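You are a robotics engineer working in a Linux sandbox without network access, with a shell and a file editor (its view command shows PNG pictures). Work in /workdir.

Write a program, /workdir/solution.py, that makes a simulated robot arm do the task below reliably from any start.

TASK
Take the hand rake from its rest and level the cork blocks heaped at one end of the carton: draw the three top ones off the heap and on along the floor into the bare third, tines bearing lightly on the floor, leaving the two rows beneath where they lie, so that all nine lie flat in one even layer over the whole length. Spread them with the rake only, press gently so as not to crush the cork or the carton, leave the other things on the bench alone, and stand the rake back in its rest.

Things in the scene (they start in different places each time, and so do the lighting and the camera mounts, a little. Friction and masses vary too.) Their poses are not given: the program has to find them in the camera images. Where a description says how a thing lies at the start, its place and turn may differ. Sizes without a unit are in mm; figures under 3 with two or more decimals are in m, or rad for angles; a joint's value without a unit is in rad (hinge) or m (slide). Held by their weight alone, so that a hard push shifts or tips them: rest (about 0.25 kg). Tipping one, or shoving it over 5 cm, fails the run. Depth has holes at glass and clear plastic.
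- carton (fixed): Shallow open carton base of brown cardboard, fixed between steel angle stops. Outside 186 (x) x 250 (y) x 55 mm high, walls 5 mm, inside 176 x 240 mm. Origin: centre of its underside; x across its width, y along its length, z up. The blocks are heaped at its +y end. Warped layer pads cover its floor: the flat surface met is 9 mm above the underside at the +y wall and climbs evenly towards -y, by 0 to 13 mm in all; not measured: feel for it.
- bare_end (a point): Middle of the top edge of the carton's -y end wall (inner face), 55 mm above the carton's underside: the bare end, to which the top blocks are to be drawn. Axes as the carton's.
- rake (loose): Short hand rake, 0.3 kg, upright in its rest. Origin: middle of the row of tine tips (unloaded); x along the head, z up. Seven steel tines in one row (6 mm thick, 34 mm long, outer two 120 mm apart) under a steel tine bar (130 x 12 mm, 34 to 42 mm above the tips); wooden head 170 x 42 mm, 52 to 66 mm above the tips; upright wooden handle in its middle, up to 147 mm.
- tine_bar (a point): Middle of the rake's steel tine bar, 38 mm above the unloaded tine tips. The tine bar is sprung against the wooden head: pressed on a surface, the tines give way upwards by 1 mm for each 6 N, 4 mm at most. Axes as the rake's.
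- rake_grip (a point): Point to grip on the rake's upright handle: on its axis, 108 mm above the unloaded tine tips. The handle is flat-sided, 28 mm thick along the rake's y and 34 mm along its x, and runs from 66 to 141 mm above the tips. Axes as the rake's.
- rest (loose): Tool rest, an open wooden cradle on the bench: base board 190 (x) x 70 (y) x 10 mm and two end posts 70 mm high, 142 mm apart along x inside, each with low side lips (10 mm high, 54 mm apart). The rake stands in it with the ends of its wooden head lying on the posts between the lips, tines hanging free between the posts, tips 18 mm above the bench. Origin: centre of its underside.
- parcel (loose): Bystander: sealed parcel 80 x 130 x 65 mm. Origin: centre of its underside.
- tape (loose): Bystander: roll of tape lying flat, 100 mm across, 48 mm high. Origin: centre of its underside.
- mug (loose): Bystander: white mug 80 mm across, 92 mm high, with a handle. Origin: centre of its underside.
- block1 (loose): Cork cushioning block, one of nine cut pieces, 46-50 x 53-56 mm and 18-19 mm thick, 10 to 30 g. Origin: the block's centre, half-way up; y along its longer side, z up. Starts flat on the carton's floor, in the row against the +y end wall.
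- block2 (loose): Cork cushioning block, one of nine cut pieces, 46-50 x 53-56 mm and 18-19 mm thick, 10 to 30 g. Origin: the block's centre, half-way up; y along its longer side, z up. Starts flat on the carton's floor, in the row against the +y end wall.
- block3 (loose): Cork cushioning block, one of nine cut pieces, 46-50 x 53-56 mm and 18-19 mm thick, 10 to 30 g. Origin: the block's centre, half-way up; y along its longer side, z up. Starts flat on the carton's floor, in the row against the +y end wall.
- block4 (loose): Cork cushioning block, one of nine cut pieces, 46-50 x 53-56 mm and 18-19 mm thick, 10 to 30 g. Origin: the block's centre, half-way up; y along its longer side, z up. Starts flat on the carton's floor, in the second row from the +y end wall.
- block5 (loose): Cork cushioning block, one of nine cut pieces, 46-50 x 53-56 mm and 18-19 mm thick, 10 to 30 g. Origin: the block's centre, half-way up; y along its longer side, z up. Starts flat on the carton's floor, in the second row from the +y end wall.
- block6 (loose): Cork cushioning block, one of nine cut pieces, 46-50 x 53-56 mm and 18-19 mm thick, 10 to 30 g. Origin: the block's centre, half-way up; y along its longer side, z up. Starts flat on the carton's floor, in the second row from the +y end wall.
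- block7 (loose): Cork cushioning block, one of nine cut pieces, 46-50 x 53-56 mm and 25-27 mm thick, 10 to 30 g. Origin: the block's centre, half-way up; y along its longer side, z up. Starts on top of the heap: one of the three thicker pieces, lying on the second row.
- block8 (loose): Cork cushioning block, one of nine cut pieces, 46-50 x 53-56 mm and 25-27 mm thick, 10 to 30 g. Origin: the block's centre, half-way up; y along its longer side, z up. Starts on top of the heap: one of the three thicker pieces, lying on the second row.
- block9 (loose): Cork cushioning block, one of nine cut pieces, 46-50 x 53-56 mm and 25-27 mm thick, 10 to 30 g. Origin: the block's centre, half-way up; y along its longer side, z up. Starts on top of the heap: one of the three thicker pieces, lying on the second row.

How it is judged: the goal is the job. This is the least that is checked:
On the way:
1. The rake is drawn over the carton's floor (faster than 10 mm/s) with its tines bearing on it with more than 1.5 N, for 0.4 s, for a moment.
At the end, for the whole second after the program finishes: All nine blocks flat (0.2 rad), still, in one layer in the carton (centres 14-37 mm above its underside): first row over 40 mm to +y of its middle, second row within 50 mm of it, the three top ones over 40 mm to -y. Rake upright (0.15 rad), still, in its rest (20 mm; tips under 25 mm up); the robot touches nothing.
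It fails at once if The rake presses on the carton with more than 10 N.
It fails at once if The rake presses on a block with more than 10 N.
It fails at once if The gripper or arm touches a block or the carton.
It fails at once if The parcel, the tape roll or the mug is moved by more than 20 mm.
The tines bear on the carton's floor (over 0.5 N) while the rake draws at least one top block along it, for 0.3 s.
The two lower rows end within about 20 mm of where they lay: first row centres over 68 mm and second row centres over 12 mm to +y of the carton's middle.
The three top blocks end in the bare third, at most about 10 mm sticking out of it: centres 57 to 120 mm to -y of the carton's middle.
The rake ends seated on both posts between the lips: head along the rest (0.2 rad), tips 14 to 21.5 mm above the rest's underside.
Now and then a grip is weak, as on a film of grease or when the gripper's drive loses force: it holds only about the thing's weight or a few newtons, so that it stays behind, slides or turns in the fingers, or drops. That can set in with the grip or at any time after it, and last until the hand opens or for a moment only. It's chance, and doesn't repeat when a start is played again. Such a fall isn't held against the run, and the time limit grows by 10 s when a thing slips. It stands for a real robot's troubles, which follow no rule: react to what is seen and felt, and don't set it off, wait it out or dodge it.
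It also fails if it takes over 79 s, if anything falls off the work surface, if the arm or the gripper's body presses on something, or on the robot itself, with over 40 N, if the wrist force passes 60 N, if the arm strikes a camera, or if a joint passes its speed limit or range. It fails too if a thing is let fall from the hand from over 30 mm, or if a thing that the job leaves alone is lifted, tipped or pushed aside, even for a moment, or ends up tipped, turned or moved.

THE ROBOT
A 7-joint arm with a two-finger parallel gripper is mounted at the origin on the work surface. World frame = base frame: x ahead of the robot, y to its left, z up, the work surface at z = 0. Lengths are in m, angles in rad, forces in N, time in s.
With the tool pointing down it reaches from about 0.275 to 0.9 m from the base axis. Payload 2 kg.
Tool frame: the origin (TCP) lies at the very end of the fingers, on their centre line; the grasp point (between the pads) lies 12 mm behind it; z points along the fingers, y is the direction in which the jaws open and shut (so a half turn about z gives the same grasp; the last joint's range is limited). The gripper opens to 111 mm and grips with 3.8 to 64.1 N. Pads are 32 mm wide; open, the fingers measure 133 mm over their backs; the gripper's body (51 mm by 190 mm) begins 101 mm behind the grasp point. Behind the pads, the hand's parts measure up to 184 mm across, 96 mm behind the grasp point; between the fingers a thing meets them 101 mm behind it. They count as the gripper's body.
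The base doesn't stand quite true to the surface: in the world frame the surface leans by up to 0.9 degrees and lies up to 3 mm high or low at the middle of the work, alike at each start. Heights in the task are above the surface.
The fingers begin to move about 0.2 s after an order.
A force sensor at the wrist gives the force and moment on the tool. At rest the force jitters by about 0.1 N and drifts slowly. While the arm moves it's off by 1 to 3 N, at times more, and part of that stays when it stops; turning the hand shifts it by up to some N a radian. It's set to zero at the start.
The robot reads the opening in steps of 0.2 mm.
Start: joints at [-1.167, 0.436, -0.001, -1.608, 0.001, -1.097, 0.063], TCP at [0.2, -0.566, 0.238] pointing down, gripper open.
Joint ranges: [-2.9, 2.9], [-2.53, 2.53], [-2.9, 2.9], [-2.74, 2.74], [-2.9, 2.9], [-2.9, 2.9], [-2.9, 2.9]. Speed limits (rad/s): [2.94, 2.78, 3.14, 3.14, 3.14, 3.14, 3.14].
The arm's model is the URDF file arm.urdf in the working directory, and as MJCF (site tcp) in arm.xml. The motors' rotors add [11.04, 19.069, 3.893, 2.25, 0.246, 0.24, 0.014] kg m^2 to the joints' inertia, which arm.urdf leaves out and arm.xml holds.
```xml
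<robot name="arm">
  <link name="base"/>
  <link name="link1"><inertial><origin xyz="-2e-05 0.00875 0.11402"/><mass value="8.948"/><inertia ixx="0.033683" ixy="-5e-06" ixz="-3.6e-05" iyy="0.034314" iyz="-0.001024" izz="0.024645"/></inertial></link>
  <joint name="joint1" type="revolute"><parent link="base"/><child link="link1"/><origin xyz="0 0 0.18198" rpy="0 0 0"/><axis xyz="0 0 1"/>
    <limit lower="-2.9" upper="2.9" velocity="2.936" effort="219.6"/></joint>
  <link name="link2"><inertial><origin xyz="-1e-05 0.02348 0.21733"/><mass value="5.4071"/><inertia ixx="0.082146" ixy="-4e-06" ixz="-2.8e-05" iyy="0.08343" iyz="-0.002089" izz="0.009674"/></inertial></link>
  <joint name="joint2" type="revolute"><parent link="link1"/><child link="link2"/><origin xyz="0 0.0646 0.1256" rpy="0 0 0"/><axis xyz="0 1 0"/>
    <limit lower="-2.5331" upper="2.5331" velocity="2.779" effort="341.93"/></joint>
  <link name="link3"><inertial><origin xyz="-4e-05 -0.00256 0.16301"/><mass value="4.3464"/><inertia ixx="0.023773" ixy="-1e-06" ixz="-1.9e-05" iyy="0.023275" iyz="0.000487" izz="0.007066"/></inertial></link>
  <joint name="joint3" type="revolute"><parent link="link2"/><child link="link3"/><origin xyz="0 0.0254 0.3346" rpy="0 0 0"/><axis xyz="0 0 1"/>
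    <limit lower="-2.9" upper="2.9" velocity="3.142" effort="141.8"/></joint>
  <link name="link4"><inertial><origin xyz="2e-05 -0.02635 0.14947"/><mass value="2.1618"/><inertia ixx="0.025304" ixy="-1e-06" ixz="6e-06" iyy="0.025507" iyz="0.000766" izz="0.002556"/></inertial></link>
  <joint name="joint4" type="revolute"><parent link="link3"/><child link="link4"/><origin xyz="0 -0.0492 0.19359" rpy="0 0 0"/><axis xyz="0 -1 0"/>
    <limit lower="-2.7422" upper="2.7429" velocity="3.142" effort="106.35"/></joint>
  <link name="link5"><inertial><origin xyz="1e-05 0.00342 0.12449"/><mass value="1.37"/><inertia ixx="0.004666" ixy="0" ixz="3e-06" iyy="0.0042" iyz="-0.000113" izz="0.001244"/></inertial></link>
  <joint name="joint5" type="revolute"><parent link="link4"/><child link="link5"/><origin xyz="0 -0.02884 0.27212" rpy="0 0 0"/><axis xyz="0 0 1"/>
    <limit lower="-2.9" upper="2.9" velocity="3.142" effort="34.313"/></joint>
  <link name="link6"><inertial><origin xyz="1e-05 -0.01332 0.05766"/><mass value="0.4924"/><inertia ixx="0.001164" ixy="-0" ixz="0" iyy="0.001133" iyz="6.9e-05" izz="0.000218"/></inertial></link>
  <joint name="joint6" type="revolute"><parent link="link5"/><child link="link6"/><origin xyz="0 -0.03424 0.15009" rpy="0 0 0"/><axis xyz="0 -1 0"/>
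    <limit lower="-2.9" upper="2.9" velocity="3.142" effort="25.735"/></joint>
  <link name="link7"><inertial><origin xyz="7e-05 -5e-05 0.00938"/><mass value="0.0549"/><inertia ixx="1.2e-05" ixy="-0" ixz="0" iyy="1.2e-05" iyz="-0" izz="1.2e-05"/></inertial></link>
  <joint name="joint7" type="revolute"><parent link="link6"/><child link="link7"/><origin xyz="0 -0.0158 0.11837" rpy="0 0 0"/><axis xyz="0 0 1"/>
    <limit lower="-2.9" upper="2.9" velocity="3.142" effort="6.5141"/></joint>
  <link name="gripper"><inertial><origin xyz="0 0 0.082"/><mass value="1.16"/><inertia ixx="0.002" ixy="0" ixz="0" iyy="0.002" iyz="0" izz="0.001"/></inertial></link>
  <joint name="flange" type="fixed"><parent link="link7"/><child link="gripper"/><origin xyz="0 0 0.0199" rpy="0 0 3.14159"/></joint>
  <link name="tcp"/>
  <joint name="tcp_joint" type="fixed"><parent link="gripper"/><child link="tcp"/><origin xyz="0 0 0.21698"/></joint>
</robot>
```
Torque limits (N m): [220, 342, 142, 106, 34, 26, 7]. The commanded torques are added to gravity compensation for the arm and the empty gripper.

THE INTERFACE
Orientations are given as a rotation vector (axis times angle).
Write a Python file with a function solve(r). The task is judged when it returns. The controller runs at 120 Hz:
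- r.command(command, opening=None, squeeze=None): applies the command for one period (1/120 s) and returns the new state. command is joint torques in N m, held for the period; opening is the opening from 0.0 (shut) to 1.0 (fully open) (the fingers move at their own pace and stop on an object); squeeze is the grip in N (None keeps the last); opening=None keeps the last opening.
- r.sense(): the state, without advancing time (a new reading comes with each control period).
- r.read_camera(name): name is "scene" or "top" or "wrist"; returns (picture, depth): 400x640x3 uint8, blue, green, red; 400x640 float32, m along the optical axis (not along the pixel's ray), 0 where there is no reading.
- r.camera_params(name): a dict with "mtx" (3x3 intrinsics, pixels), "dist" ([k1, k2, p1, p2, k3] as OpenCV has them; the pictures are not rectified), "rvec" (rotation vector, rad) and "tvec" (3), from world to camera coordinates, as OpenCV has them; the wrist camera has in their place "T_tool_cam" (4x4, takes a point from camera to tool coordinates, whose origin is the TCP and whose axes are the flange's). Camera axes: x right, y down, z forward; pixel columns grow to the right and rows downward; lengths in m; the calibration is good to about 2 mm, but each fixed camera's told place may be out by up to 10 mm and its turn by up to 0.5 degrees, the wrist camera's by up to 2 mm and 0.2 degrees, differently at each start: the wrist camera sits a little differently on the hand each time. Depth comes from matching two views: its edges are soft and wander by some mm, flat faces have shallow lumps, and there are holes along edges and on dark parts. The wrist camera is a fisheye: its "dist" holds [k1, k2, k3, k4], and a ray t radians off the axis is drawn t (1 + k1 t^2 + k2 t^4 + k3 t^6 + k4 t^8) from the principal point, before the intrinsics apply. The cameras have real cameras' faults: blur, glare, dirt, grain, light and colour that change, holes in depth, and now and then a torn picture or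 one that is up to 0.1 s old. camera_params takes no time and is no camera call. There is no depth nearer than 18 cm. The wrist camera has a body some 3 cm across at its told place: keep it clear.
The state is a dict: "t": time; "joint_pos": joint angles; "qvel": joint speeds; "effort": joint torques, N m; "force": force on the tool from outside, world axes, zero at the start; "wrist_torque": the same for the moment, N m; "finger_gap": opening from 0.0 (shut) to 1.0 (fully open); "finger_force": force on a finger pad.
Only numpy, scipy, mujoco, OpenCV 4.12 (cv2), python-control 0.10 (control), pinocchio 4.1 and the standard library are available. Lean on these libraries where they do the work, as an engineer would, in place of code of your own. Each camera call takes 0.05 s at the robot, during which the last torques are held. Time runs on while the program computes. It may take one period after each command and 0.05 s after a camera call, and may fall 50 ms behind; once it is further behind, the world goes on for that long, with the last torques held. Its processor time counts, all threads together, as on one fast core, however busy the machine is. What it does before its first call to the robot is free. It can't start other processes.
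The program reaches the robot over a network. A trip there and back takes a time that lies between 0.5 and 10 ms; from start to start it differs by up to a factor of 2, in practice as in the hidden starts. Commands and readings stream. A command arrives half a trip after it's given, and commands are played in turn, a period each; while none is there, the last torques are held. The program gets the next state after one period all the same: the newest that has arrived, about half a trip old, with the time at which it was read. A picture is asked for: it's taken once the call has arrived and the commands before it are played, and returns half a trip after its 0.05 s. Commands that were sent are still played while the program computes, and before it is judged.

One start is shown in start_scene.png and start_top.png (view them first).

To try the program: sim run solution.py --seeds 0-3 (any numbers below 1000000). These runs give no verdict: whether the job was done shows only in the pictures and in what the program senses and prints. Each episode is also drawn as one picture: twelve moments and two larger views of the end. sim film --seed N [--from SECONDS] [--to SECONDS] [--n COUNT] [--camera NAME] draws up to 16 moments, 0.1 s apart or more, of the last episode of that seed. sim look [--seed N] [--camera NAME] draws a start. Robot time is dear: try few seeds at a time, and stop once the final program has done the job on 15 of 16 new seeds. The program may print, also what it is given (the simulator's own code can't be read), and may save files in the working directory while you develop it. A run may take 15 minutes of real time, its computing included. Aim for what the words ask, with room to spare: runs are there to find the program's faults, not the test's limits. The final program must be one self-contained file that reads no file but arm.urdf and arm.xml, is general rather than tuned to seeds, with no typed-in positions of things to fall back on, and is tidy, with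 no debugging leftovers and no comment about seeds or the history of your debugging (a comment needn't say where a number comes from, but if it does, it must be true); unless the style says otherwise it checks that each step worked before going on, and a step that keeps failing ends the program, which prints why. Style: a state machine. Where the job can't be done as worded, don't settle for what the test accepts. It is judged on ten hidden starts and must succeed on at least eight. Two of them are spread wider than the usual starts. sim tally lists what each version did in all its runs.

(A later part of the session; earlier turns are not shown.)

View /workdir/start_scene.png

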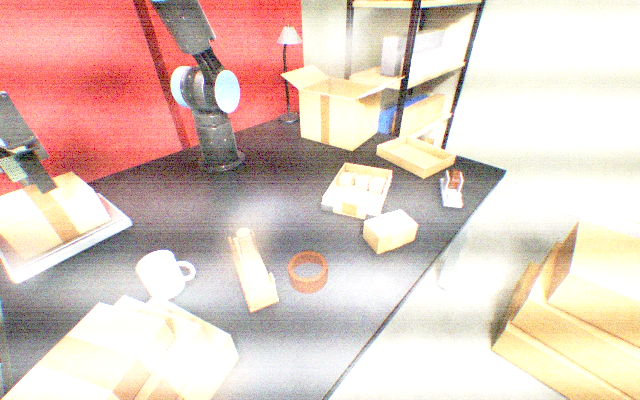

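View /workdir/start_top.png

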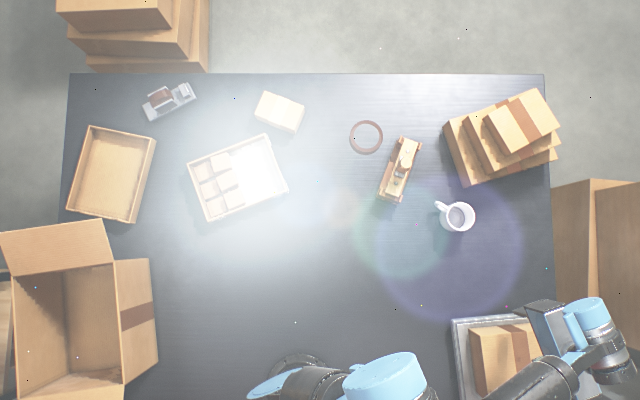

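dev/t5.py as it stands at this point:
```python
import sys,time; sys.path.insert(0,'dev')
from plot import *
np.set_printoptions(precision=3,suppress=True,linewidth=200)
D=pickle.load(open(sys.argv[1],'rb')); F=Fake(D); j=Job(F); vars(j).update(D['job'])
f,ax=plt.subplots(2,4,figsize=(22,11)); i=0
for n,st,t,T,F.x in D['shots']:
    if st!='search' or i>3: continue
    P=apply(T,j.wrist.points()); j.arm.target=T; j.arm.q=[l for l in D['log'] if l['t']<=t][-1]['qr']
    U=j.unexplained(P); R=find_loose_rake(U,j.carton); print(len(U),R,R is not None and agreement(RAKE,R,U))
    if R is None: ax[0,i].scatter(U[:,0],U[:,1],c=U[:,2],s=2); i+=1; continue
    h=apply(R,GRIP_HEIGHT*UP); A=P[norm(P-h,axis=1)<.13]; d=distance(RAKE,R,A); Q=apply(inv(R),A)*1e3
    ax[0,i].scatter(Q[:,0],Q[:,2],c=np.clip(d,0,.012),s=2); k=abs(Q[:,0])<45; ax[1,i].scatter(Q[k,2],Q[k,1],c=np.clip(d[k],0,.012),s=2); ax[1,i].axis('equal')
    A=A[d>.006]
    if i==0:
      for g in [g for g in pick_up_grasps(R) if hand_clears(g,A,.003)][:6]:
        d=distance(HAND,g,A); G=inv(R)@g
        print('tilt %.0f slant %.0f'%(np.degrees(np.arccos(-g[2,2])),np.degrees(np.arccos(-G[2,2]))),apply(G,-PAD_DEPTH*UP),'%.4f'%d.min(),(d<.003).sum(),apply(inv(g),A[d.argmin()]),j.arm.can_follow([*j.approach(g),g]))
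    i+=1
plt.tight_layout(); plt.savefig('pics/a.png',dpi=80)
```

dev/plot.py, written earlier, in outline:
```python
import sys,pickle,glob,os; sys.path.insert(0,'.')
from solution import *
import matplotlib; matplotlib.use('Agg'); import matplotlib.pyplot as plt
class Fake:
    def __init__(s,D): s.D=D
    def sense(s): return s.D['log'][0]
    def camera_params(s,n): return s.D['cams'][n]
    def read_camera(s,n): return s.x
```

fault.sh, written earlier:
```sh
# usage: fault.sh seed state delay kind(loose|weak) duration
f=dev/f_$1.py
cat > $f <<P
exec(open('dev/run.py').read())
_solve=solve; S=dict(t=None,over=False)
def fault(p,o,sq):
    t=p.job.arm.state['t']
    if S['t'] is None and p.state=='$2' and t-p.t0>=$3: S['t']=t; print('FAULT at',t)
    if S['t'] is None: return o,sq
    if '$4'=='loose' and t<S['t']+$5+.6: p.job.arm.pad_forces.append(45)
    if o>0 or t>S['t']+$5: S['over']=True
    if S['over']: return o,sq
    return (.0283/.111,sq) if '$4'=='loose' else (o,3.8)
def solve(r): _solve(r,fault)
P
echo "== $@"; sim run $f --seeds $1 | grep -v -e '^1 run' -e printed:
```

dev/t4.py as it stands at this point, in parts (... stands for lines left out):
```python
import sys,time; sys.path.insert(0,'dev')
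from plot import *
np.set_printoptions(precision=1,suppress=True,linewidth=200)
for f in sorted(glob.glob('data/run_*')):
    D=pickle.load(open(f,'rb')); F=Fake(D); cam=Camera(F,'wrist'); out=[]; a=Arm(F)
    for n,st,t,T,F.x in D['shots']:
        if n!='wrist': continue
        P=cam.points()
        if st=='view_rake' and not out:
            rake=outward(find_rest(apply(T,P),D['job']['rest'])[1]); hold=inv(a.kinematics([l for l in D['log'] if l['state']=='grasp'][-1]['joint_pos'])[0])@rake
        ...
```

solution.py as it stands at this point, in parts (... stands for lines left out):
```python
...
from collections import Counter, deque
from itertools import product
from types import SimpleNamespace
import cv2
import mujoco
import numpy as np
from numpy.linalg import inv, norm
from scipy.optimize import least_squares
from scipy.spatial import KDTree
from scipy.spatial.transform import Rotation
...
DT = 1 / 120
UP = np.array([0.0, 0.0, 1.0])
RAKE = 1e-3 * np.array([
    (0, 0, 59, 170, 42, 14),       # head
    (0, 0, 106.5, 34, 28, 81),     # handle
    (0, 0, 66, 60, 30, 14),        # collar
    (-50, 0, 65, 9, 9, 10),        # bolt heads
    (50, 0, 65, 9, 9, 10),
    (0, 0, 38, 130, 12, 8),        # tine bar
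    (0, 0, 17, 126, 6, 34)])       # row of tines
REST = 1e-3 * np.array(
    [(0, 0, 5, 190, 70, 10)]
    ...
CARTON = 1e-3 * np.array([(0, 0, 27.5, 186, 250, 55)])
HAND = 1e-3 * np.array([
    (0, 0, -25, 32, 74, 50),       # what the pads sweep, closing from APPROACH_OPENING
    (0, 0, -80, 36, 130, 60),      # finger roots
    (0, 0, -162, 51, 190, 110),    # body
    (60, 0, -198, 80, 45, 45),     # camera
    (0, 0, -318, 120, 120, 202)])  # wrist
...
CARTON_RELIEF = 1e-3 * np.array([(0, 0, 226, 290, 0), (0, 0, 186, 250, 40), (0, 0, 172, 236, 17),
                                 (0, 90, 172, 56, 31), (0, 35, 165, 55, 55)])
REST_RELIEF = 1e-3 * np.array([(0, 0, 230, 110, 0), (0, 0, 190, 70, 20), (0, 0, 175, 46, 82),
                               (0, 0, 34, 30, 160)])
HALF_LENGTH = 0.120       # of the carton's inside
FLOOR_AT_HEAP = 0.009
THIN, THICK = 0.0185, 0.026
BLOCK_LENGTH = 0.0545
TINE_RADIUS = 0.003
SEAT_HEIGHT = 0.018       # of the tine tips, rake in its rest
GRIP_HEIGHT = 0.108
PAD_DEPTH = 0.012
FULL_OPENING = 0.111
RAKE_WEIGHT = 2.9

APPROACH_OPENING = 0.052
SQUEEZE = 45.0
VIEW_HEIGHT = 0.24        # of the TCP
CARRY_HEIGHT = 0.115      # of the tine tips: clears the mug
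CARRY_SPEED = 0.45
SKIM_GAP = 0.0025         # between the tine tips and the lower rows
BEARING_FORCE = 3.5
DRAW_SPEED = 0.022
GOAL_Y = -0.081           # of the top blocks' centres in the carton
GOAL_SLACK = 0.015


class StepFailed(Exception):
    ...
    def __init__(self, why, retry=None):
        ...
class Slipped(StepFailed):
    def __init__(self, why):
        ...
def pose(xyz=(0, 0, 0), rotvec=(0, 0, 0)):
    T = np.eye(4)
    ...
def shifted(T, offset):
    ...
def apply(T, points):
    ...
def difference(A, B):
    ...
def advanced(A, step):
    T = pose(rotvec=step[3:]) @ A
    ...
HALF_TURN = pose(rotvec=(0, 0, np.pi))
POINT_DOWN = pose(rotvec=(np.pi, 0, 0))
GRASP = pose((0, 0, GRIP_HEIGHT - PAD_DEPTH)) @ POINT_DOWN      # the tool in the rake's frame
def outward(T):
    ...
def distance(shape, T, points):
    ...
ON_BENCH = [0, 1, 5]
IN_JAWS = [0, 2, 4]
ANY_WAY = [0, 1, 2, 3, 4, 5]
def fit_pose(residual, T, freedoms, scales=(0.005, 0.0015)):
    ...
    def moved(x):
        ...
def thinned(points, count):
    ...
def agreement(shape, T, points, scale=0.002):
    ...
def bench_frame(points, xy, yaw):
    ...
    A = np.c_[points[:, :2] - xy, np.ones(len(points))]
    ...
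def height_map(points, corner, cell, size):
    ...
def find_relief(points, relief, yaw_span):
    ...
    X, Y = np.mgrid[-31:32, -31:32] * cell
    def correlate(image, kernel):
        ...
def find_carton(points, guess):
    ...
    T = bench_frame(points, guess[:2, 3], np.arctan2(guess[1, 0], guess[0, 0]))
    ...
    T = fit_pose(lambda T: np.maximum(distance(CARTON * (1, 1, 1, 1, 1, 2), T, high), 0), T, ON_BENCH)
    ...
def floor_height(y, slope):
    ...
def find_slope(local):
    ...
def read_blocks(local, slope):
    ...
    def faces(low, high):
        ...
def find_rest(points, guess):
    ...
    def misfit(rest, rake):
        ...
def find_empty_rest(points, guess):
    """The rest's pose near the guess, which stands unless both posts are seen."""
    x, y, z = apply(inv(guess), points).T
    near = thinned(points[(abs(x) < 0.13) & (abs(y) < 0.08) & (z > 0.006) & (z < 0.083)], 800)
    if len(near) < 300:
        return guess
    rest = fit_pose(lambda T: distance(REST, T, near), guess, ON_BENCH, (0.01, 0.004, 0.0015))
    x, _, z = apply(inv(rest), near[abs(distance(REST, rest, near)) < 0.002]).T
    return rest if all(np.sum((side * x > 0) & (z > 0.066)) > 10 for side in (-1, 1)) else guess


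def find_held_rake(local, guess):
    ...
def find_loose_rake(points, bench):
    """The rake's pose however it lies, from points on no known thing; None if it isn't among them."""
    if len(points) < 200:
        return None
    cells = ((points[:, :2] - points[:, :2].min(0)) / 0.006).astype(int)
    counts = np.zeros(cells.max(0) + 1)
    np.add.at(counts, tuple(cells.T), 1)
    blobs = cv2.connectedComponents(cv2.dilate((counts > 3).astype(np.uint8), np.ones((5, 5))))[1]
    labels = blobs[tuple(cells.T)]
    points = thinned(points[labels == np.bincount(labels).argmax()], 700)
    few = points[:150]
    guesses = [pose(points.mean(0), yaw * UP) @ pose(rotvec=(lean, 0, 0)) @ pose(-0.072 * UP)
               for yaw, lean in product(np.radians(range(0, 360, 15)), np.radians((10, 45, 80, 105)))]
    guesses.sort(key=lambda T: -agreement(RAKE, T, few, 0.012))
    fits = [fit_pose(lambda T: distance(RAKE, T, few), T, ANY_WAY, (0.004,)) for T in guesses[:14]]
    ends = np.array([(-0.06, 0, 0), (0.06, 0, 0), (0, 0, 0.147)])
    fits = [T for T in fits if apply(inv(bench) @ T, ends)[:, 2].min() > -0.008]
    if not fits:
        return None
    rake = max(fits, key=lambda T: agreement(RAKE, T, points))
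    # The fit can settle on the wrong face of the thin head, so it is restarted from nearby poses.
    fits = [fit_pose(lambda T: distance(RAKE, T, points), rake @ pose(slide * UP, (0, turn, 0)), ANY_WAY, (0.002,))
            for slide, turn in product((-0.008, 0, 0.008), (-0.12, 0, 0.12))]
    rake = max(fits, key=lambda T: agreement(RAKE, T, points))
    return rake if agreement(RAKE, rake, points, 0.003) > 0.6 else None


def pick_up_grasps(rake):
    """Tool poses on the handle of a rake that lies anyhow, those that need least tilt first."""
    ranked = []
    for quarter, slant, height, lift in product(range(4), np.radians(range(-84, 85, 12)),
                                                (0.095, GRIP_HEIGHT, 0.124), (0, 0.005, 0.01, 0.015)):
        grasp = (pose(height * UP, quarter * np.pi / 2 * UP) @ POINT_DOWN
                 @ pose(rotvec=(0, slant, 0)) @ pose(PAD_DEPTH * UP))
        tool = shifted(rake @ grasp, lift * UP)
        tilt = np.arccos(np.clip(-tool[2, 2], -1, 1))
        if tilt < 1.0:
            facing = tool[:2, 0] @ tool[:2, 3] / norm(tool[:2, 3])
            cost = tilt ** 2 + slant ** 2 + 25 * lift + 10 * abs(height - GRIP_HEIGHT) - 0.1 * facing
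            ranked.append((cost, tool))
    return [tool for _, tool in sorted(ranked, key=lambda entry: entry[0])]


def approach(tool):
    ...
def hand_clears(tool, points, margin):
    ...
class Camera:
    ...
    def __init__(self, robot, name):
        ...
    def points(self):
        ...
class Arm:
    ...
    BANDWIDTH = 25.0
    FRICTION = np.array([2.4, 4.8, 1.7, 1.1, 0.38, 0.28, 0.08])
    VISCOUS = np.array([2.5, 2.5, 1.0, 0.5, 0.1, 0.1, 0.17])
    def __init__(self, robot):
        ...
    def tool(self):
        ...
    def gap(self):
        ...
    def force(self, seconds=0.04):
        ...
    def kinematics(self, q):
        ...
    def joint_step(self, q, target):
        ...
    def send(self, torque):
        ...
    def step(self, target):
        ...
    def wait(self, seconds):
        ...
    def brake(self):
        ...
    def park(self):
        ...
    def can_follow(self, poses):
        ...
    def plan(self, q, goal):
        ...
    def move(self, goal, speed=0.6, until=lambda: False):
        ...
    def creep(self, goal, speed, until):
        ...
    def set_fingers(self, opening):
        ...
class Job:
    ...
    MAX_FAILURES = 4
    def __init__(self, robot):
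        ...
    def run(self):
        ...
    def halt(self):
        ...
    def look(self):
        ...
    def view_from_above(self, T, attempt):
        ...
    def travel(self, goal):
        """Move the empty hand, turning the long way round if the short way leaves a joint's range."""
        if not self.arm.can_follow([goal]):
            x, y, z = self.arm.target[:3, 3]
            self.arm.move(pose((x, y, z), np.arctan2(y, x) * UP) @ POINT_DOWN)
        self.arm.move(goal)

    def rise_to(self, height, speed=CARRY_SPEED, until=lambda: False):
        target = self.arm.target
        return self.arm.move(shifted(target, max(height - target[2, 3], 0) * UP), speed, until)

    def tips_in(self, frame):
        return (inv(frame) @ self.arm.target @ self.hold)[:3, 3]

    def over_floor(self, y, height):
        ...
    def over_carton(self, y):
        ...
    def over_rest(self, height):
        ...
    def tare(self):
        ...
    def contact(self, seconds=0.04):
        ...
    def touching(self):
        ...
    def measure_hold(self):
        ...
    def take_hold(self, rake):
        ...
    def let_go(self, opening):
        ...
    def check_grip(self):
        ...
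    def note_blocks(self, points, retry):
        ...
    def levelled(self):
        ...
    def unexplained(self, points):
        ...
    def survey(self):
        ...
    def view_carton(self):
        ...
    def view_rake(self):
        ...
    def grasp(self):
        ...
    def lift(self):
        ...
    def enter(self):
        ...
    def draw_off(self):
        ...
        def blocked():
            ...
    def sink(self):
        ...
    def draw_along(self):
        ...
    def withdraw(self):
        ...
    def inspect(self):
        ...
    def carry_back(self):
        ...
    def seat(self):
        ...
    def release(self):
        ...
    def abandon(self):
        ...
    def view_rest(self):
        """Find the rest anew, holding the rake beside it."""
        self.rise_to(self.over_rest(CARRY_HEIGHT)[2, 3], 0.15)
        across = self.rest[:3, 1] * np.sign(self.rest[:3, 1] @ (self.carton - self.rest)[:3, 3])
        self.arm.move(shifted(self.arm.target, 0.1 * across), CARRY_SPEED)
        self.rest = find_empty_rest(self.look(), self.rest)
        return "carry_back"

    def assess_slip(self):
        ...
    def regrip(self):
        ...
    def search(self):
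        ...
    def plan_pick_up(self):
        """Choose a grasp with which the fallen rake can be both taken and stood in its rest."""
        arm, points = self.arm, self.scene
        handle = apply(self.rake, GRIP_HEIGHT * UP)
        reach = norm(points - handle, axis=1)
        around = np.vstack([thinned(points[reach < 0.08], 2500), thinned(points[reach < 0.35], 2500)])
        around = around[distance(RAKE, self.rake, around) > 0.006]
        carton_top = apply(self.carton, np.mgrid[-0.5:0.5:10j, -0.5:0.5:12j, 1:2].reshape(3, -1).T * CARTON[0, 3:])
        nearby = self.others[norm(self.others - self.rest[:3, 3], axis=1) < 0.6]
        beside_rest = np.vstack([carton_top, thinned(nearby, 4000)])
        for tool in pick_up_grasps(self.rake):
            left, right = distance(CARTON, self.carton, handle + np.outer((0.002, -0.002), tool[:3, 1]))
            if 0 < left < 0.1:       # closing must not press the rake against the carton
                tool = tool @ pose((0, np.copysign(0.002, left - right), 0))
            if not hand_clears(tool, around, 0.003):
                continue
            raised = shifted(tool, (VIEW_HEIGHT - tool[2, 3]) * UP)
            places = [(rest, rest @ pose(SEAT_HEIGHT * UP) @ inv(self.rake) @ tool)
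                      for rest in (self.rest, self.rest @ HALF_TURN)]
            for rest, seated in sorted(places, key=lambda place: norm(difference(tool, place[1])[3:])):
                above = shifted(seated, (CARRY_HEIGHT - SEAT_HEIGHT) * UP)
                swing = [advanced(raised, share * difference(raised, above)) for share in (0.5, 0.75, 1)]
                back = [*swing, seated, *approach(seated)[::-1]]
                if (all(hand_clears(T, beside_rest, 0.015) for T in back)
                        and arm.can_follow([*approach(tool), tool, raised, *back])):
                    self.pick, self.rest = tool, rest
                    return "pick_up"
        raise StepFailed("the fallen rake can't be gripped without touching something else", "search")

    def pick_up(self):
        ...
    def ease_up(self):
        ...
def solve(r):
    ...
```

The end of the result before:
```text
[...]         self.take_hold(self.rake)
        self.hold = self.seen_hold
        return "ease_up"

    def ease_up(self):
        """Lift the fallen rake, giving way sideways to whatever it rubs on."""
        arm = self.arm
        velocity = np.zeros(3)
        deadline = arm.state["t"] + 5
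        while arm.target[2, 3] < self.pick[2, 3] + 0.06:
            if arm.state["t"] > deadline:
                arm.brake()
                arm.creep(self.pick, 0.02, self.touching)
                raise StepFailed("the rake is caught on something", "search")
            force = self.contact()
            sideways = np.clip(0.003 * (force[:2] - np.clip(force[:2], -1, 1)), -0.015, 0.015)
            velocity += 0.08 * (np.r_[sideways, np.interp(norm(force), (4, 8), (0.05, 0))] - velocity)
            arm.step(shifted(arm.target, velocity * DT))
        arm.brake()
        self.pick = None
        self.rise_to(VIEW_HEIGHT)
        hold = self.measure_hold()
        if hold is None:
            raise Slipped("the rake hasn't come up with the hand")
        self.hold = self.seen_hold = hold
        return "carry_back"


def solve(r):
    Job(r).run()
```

```bash
cd /workdir; cp data/run_394981.pkl data/drop13.pkl; python3 dev/t5.py data/drop13.pkl; python3 dev/plot.py 394981 11 34; python3 - <<'E'
import pickle,numpy as np
np.set_printoptions(precision=4,suppress=True)
j=pickle.load(open('data/drop13.pkl','rb'))['job']; print(j['hold'],j['rest'])
E
```

View /workdir/pics/b.png

View /workdir/pics/a.png

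```text
5083 [[-0.983  0.001  0.184  0.526]
 [ 0.184  0.093  0.979 -0.202]
 [-0.016  0.996 -0.092  0.031]
 [ 0.     0.     0.     1.   ]] 0.5223770887357162
[[ 0.0006 -0.6716  0.7409 -0.0692]
 [-1.     -0.0004  0.0005  0.0017]
 [-0.0001 -0.7409 -0.6716  0.0663]
 [ 0.      0.      0.      1.    ]] [[-0.9765  0.2148 -0.0163  0.5105]
 [-0.2149 -0.9766  0.0003 -0.3656]
 [-0.0158  0.0038  0.9999  0.0042]
 [ 0.      0.      0.      1.    ]]
Traceback (most recent call last):
  File "/workdir/dev/t5.py", line 17, in <module>
    print('tilt %.0f slant %.0f'%(np.degrees(np.arccos(-g[2,2])),np.degrees(np.arccos(-G[2,2]))),apply(G,-PAD_DEPTH*UP),'%.4f'%d.min(),(d<.003).sum(),apply(inv(g),A[d.argmin()]),j.arm.can_follow([*j.approach(g),g]))
                                                                                                                                                                                                     ^^^^^^^^^^
AttributeError: 'Job' object has no attribute 'approach'
```

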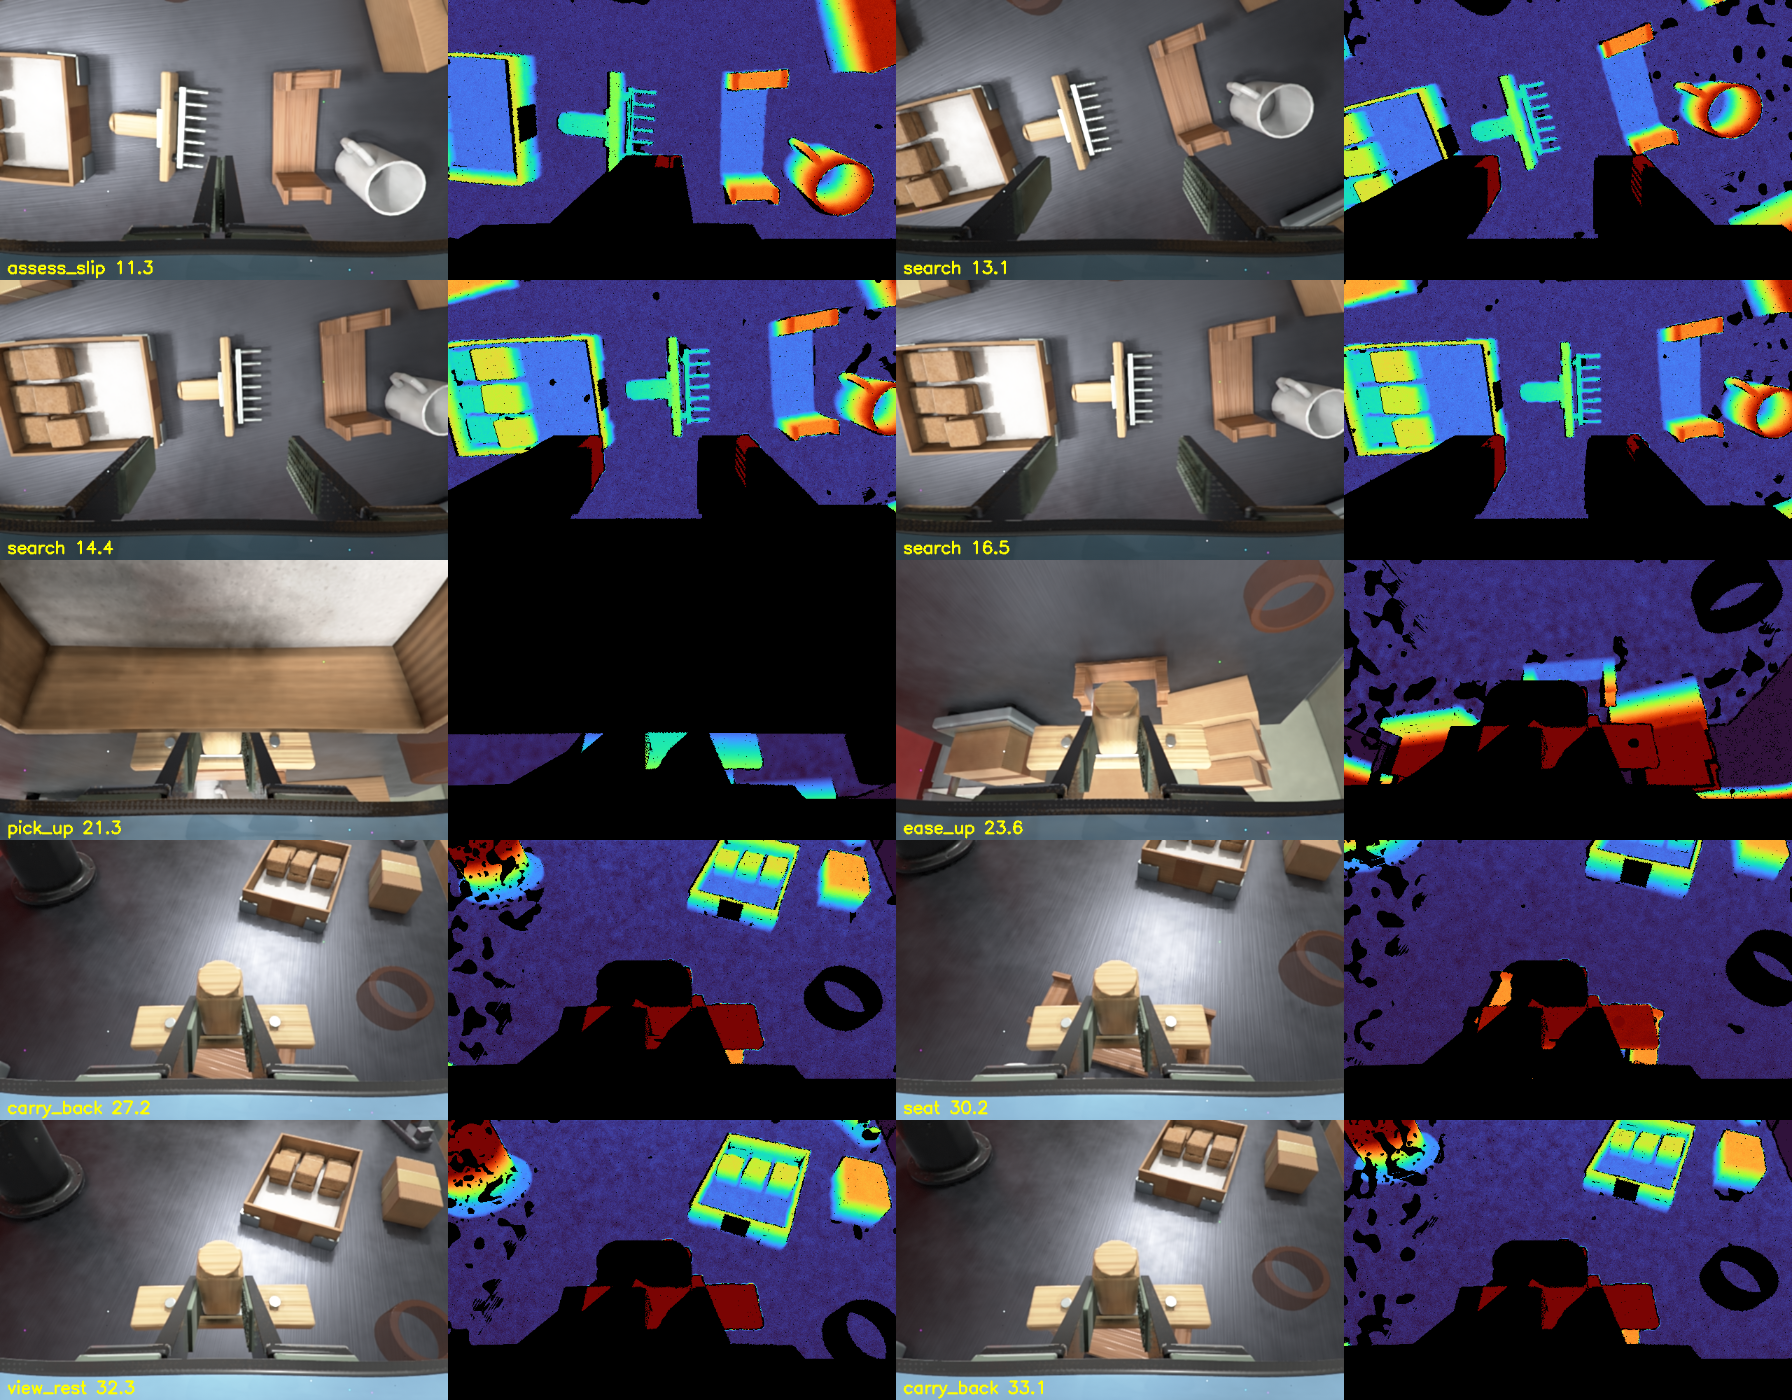

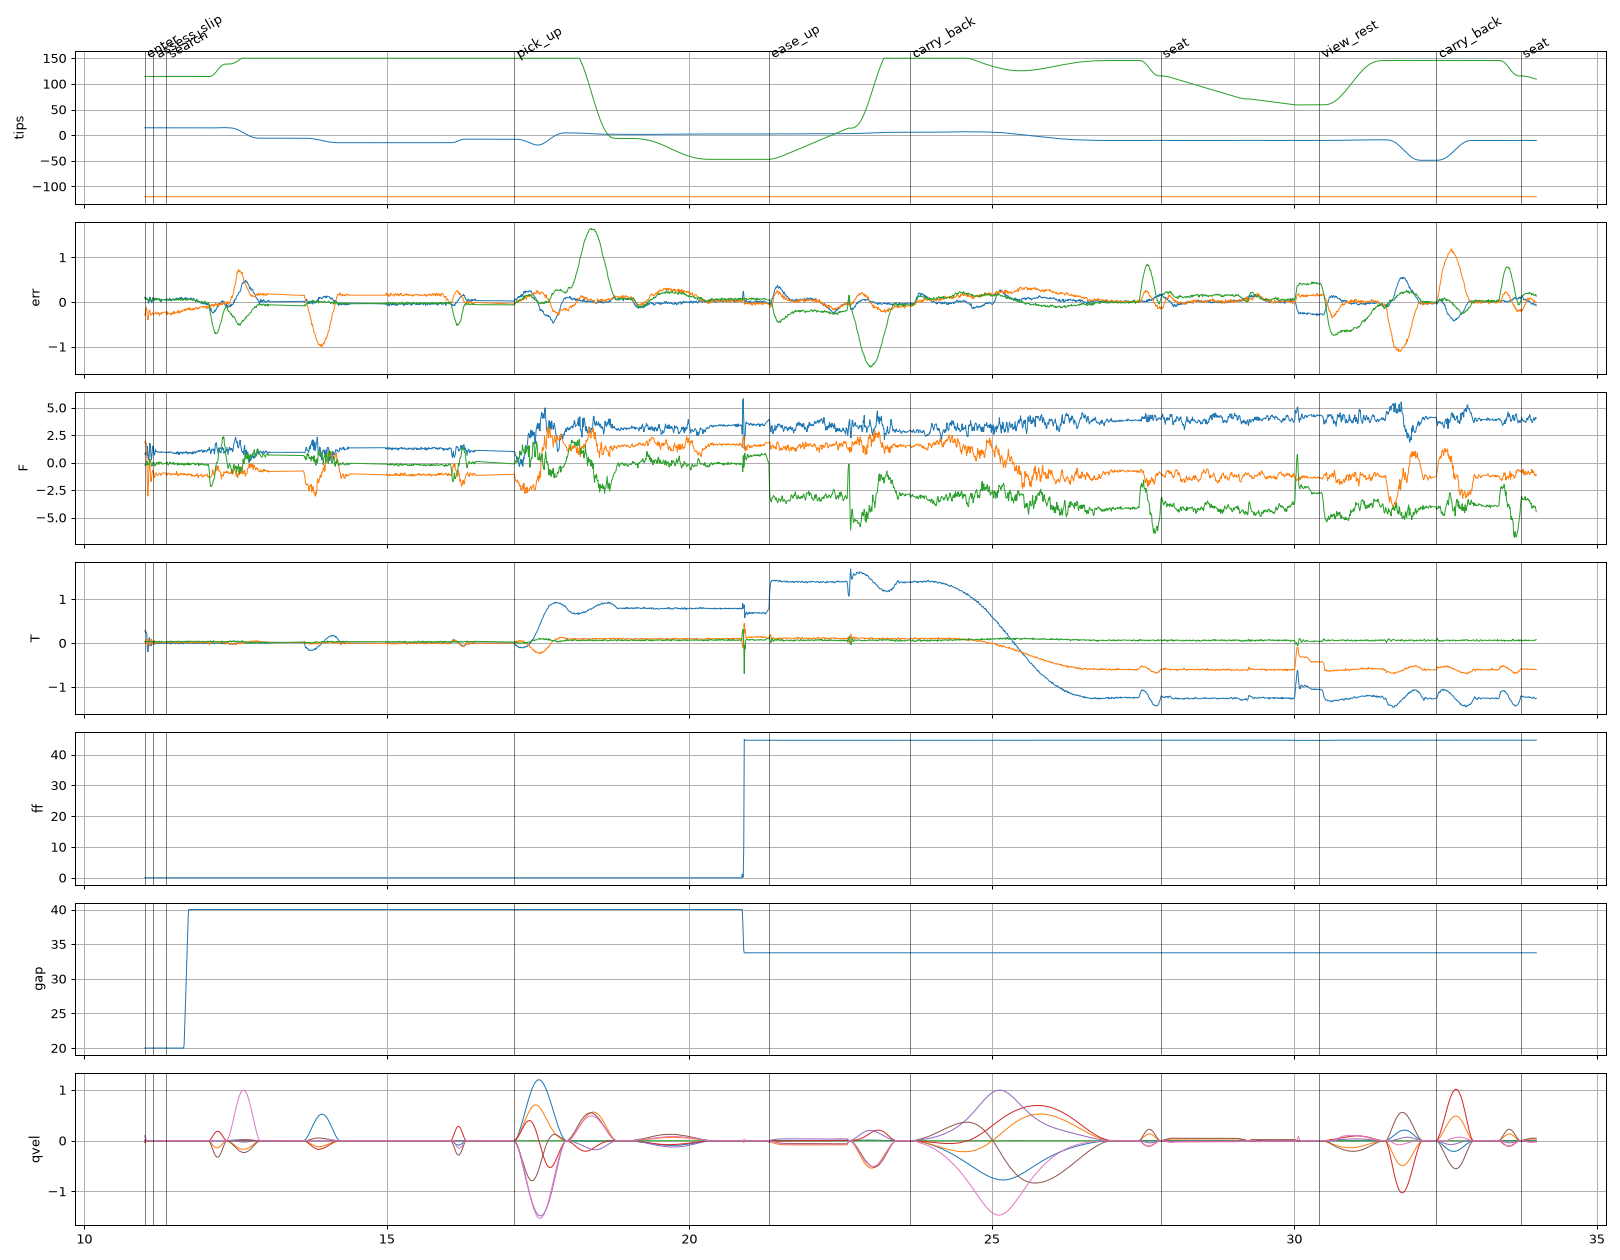

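```bash
cd /workdir; python3 - <<'E'
s=open('solution.py').read()
def rep(a,b):
    global s
    assert s.count(a)==1,a
    s=s.replace(a,b)
rep("(abs(x) < 0.13) & (abs(y) < 0.08) & (z > 0.006) & (z < 0.083)], 800)","(np.hypot(x, y) < 0.14) & (z > 0.006) & (z < 0.083)], 1200)")
rep("""    rest = fit_pose(lambda T: distance(REST, T, near), guess, ON_BENCH, (0.01, 0.004, 0.0015))
""","""    shifts = np.linspace(-0.04, 0.04, 7)
    guesses = [guess @ pose((dx, dy, 0), yaw * UP) for dx, dy, yaw in product(shifts, shifts, np.linspace(-1, 1, 13))]
    guesses.sort(key=lambda T: -agreement(REST, T, near[:150], 0.006))
    rest = max((fit_pose(lambda T: distance(REST, T, near), T, ON_BENCH, (0.002, 0.001)) for T in guesses[:3]),
               key=lambda T: agreement(REST, T, near))
""")
rep("""        across = self.rest[:3, 1] * np.sign(self.rest[:3, 1] @ (self.carton - self.rest)[:3, 3])
        self.arm.move(shifted(self.arm.target, 0.1 * across), CARRY_SPEED)
""","""        across, camera_side = self.rest[:3, 1], self.arm.target[:3, 0]
        towards = -camera_side if abs(camera_side @ across) > 0.3 else (self.carton - self.rest)[:3, 3]
        self.arm.move(shifted(self.arm.target, np.copysign(0.1, towards @ across) * across), CARRY_SPEED)
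""")
rep("points, 0.003) > 0.6","points, 0.003) > 0.5")
rep("""            facing = tool[:2, 0] @ tool[:2, 3] / norm(tool[:2, 3])
""","""            facing = tool[:2, 0] @ tool[:2, 3] / norm(tool[:2, 3]) + 2 * tool[2, 0]     # camera outward and up
""")
rep("""    def rise_to(self, height, speed=CARRY_SPEED, until=lambda: False):
        target = self.arm.target
        return self.arm.move(shifted(target, max(height - target[2, 3], 0) * UP), speed, until)""","""    def rise_to(self, height, speed=CARRY_SPEED):
        target = self.arm.target
        self.arm.move(shifted(target, max(height - target[2, 3], 0) * UP), speed)""")
rep("BEARING_FORCE = 3.5","BEARING_FORCE = 3.8")
open('solution.py','w').write(s)
E
cat > dev/t7.py <<'E'
import sys,time; sys.path.insert(0,'dev')
from plot import *
np.set_printoptions(precision=1,suppress=True,linewidth=200)
for f in ['drop13','run_786385','run_374817','run_710005','run_449830']:
  D=pickle.load(open('data/%s.pkl'%f,'rb')); F=Fake(D); cam=Camera(F,'wrist'); top=Camera(F,'top'); R=None
  for n,st,t,T,F.x in D['shots']:
    if n=='top':
        P=top.points(); G=find_relief(apply(inv(bench_frame(P,(0,0),0)),P),REST_RELIEF,np.pi)[1]; continue
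    if st=='view_rake' and R is None: R=find_rest(apply(T,cam.points()),G)[0]
    if st=='search':
        t0=time.time(); print(f,difference(R,find_empty_rest(apply(T,cam.points()),R))[[0,1,5]]*1e3,'%.2f'%(time.time()-t0))
E
python3 dev/t7.py;  bash dev/fault.sh 13 enter 0.3 loose 0.215; bash dev/fault.sh 17 inspect 0.3 loose 0.16
```

```text
drop13 [ 0.4 -0.3  6.7] 0.20
drop13 [0.5 0.4 8. ] 0.20
drop13 [0.  0.6 4.1] 0.19
run_786385 [ 2.   1.7 -7.1] 0.21
run_786385 [ 1.3  0.2 -3.9] 0.27
run_374817 [-0.2 -0.  -3.2] 0.18
run_710005 [0. 0. 0.] 0.20
run_710005 [0. 0. 0.] 0.21
run_449830 [  0.1   0.6 -10.4] 0.26
== 13 enter 0.3 loose 0.215
seed 13: ran (67.7 s, 2.46 s of it while the program computed)
  peaks (forces smoothed over 0.04 s; joint_speed as a share of its limit): {'wrist_N': 5.1, 'joint_speed': 0.5}
      view_carton slope 0.004 front=2 rear=52 centre=27 low_front=64 flat=0 | front=7 rear=62 centre=34 low_front=64 flat=0 | front=7 rear=62 centre=34 low_front=67 flat=0
    FAULT at 10.3333
    11.1 s, enter: the fingers have lost their hold; going to assess_slip
      view_carton slope 0.004 front=-2 rear=53 centre=26 low_front=64 flat=0 | front=7 rear=62 centre=34 low_front=64 flat=0 | front=10 rear=62 centre=36 low_front=67 flat=0
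      inspect slope 0.004 front=-107 rear=-58 centre=-82 low_front=7 flat=1 | front=-107 rear=-58 centre=-82 low_front=7 flat=1 | front=-107 rear=-56 centre=-81 low_front=7 flat=1
    Done: the blocks lie in one layer and the rake stands in its rest.
    394981 survey@0.0 view_carton@1.3 view_rake@3.9 grasp@5.5 lift@8.3 enter@10.0 assess_slip@11.1 search@11.2 plan_pick_up@14.4 pick_up@14.4 ease_up@21.8 carry_back@24.2 seat@28.1 release@32.1 view_carton@33.8 view_rake@35.7 grasp@37.4 lift@40.2 enter@41.9 draw_off@46.9 sink@50.4 draw_along@52.4 withdraw@55.6 inspect@57.1 carry_back@58.3 seat@60.3 release@63.9 view_rake@65.5
seed 13 drawn, picture: /workdir/pics/film_31_13.png
== 17 inspect 0.3 loose 0.16
seed 17: ran (45.98 s, 5.02 s of it while the program computed)
  peaks (forces smoothed over 0.04 s; joint_speed as a share of its limit): {'wrist_N': 4.36, 'joint_speed': 0.51}
      view_carton slope 0.012 front=7 rear=59 centre=33 low_front=64 flat=0 | front=-2 rear=56 centre=27 low_front=64 flat=0 | front=2 rear=53 centre=27 low_front=64 flat=0
    9.0 s, lift: the rake has moved in the fingers; going to assess_slip
    FAULT at 31.625
    32.2 s, inspect: the fingers have lost their hold; going to assess_slip
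    36.2 s, plan_pick_up: the fallen rake can't be gripped without touching something else; going to search
    38.6 s, plan_pick_up: the fallen rake can't be gripped without touching something else; going to search
    40.9 s, plan_pick_up: the fallen rake can't be gripped without touching something else; going to search
    Giving up in state plan_pick_up: the fallen rake can't be gripped without touching something else
    394634 survey@0.1 view_carton@1.2 view_rake@3.6 grasp@5.1 lift@8.0 assess_slip@9.0 seat@9.2 release@10.5 view_rake@12.0 grasp@12.6 lift@15.4 enter@17.1 draw_off@21.4 sink@24.9 draw_along@26.9 withdraw@29.8 inspect@31.3 assess_slip@32.2 search@32.3 plan_pick_up@35.3 search@36.2 plan_pick_up@37.6 search@38.6 plan_pick_up@40.1 search@40.9 plan_pick_up@43.5
seed 17 drawn, picture: /workdir/pics/film_32_17.png
```

```bash
cd /workdir; cat > dev/t8.py <<'E'
import sys,time; sys.path.insert(0,'dev')
from plot import *
np.set_printoptions(precision=1,suppress=True,linewidth=200)
def old(points,guess):
    x, y, z = apply(inv(guess), points).T
    near = thinned(points[(abs(x) < 0.13) & (abs(y) < 0.08) & (z > 0.006) & (z < 0.083)], 800)
    return fit_pose(lambda T: distance(REST, T, near), guess, ON_BENCH, (0.01, 0.004, 0.0015))
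D=pickle.load(open('data/drop13.pkl','rb')); F=Fake(D); cam=Camera(F,'wrist'); top=Camera(F,'top'); R=None
d=lambda T:np.r_[T[:2,3]*1e3,np.degrees(np.arctan(T[1,0]/T[0,0]))]
for n,st,t,T,F.x in D['shots']:
    if n=='top':
        P=top.points(); G=find_relief(apply(inv(bench_frame(P,(0,0),0)),P),REST_RELIEF,np.pi)[1]; continue
    P=apply(T,cam.points())
    if st=='view_rake' and R is None: O=R=find_rest(P,G)[0]; print('start',d(R))
    if st in('search','ease_up','seat','carry_back'):
        if st=='search': O=old(P,O)
        print(st,t,'old',d(O),'new',d(find_empty_rest(P,R)))
print('used',d(D['job']['rest']))
a=Arm(F); pts=np.array([(x,0,0) for x in np.linspace(-.063,.063,9)]+[(x,y,.052) for x in(-.085,0,.085) for y in (-.021,.021)])
for l in D['log'][::25]:
    if 23.6<l['t']<27.5:
        Q=apply(a.kinematics(l['joint_pos'])[0]@D['job']['hold'],pts); print(l['t'],round(Q[:,2].min(),3),round(distance(REST,R,Q).min(),3))
E
python3 dev/t8.py; sed -i 's/j.approach/approach/' dev/t5.py; cp data/run_394634.pkl data/drop17.pkl; python3 dev/t5.py data/drop17.pkl
```

View /workdir/pics/film_32_17.png

```text
start [ 509.  -349.5   -3.8]
search 13.0667 old [ 511.3 -363.6   11.6] new [ 509.4 -349.8   -3.4]
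search 14.3833 old [ 511.4 -364.    13.2] new [ 509.5 -349.1   -3.3]
search 16.4667 old [ 510.5 -365.6   12.4] new [ 509.1 -348.9   -3.5]
ease_up 23.5833 old [ 510.5 -365.6   12.4] new [ 509.  -349.5   -3.8]
carry_back 27.1583 old [ 510.5 -365.6   12.4] new [ 509.  -349.5   -3.8]
seat 30.225 old [ 510.5 -365.6   12.4] new [ 507.7 -349.8   -3.6]
carry_back 33.1167 old [ 510.5 -365.6   12.4] new [ 509.  -349.5   -3.8]
seat 36.1833 old [ 510.5 -365.6   12.4] new [ 507.7 -349.7   -3.7]
carry_back 39.075 old [ 510.5 -365.6   12.4] new [ 509.  -349.5   -3.8]
seat 42.1333 old [ 510.5 -365.6   12.4] new [ 507.8 -349.8   -3.7]
carry_back 45.025 old [ 510.5 -365.6   12.4] new [ 509.  -349.5   -3.8]
seat 48.1 old [ 510.5 -365.6   12.4] new [ 507.6 -349.9   -3.4]
carry_back 50.3167 old [ 510.5 -365.6   12.4] new [ 509.  -349.5   -3.8]
seat 53.375 old [ 510.5 -365.6   12.4] new [ 507.9 -349.8   -3.7]
used [ 510.5 -365.6   12.4]
23.6417 0.218 0.196
23.85 0.218 0.196
24.0583 0.217 0.191
24.2667 0.215 0.181
24.475 0.209 0.165
24.6833 0.201 0.144
24.8917 0.191 0.12
25.1 0.175 0.096
25.3083 0.158 0.074
25.5167 0.143 0.058
25.725 0.132 0.047
25.9333 0.125 0.041
26.1417 0.122 0.04
26.35 0.121 0.04
26.5583 0.119 0.038
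26.7667 0.118 0.037
26.975 0.118 0.037
27.2417 0.118 0.037
27.45 0.118 0.037
4160 [[-0.995 -0.007  0.101  0.362]
 [ 0.1    0.092  0.991 -0.116]
 [-0.017  0.996 -0.091  0.027]
 [ 0.     0.     0.     1.   ]] 0.7888288300270222
4432 [[-0.996 -0.008  0.091  0.362]
 [ 0.09   0.087  0.992 -0.117]
 [-0.016  0.996 -0.086  0.027]
 [ 0.     0.     0.     1.   ]] 0.7978235174555429
4974 [[-0.996 -0.007  0.091  0.362]
 [ 0.09   0.087  0.992 -0.117]
 [-0.014  0.996 -0.086  0.027]
 [ 0.     0.     0.     1.   ]] 0.7064731293014608
5109 [[-0.996 -0.006  0.09   0.362]
 [ 0.089  0.089  0.992 -0.116]
 [-0.014  0.996 -0.089  0.027]
 [ 0.     0.     0.     1.   ]] 0.6590364159819928
```

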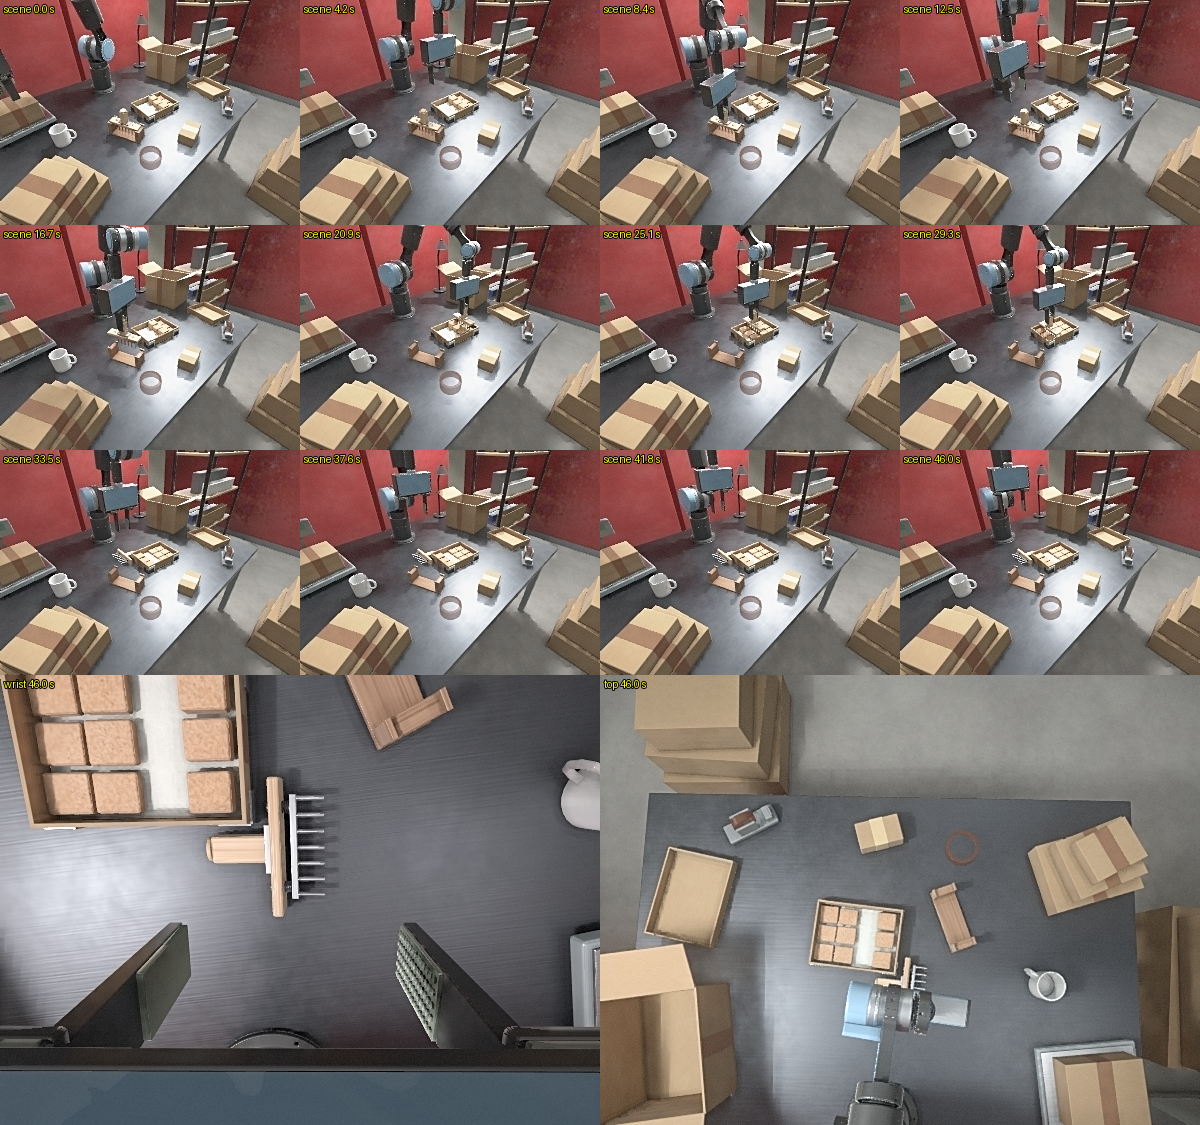

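```bash
cd /workdir; python3 - <<'E'
s=open('solution.py').read()
def rep(a,b):
    global s
    assert s.count(a)==1,a
    s=s.replace(a,b)
rep("""        for tool in pick_up_grasps(self.rake):
""","""        for off_centre, tool in product((0.002, 0.0065), pick_up_grasps(self.rake)):
""")
rep("np.copysign(0.002, left - right)","np.copysign(off_centre, left - right)")
rep("# closing must not press the rake against the carton","# so that closing draws the rake away from the carton")
open('solution.py','w').write(s)
E
cat > dev/t9.py <<'E'
import sys,time; sys.path.insert(0,'dev')
from plot import *
np.set_printoptions(precision=1,suppress=True,linewidth=200)
D=pickle.load(open('data/drop17.pkl','rb')); F=Fake(D); j=Job(F); vars(j).update(D['job']); j.arm.q=D['log'][-1]['qr']
try: print(j.plan_pick_up(),inv(j.rake)@j.pick*1e3)
except StepFailed as e: print(e)
rng=np.random.default_rng(1)
for f in sorted(glob.glob('data/run_*')):
    D=pickle.load(open(f,'rb')); F=Fake(D); cam=Camera(F,'wrist'); out=[]
    for name,key,fn in(('view_carton','carton',find_carton),('view_rake','rest',lambda P,G:find_rest(P,G)[1])):
        n,st,t,T,F.x=[s for s in D['shots'] if s[1]==name][0]; P=apply(T,cam.points()); R=fn(P,D['job'][key]); E=[]; miss=0
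        for i in range(8):
            s=rng.choice([-1,1])
            if key=='rest':
                a=rng.uniform(0,6.3,1500); X=np.c_[.04*np.cos(a)+rng.uniform(-.09,.09),.04*np.sin(a)+s*.085,rng.uniform(.06,.092,1500)]
            else: X=np.c_[np.full(500,s*.108),rng.uniform(0,.13,500),rng.uniform(.045,.065,500)]
            Q=fn(np.vstack([P,apply(D['job'][key],X)]),R@pose((*rng.uniform(-.022,.022,2),0),rng.uniform(-.09,.09)*UP))
            if Q is None: miss+=1
            else: E.append(abs(difference(R,Q)[[0,1,5]])*1e3)
        out+=[key,miss,np.max(E,0)]
    print(f,*out)
E
python3 dev/t9.py
```

```text
the fallen rake can't be gripped without touching something else
data/run_292732.pkl carton 0 [ 2.1  1.4 13.2] rest 0 [ 0.4  0.7 12.8]
data/run_354959.pkl carton 0 [ 2.5  0.6 23.4] rest 0 [0.5 0.6 8.2]
data/run_365402.pkl carton 0 [ 2.3  1.7 25.7] rest 0 [0.4 0.4 9.5]
data/run_374817.pkl carton 0 [ 2.   0.7 17.2] rest 0 [ 0.1  1.3 10.1]
data/run_394634.pkl carton 0 [ 2.9  0.5 22.4] rest 0 [ 0.7  1.1 11.5]
data/run_394981.pkl carton 0 [1.1 0.2 4.4] rest 0 [ 0.8  1.4 18.2]
data/run_449830.pkl carton 0 [ 3.3  1.4 16.1] rest 0 [ 0.7  1.8 27.3]
data/run_480130.pkl carton 0 [ 2.8  0.5 26.5] rest 0 [ 0.4  0.9 27.8]
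data/run_494741.pkl carton 0 [ 3.   0.5 15. ] rest 0 [ 0.7  0.5 13.2]
data/run_552975.pkl carton 0 [ 2.5  1.1 24.1] rest 0 [ 0.4  0.6 23.5]
data/run_569924.pkl carton 0 [2.3 0.8 4.9] rest 0 [ 0.6  1.5 12.5]
data/run_581174.pkl carton 0 [ 3.1  0.5 20.7] rest 0 [ 0.5  1.4 15.9]
data/run_583413.pkl carton 0 [ 2.3  0.5 20.5] rest 0 [ 0.3  0.8 10.2]
data/run_709041.pkl carton 0 [ 2.6  0.8 15.3] rest 0 [0.2 1.3 7.7]
data/run_710005.pkl carton 0 [ 3.6  1.5 19.8] rest 0 [ 0.3  1.3 12.5]
data/run_768810.pkl carton 0 [ 2.3  0.7 26.4] rest 0 [ 0.2  2.3 35.9]
data/run_786385.pkl carton 0 [ 3.   0.7 24.3] rest 0 [ 0.6  0.8 13.3]
```

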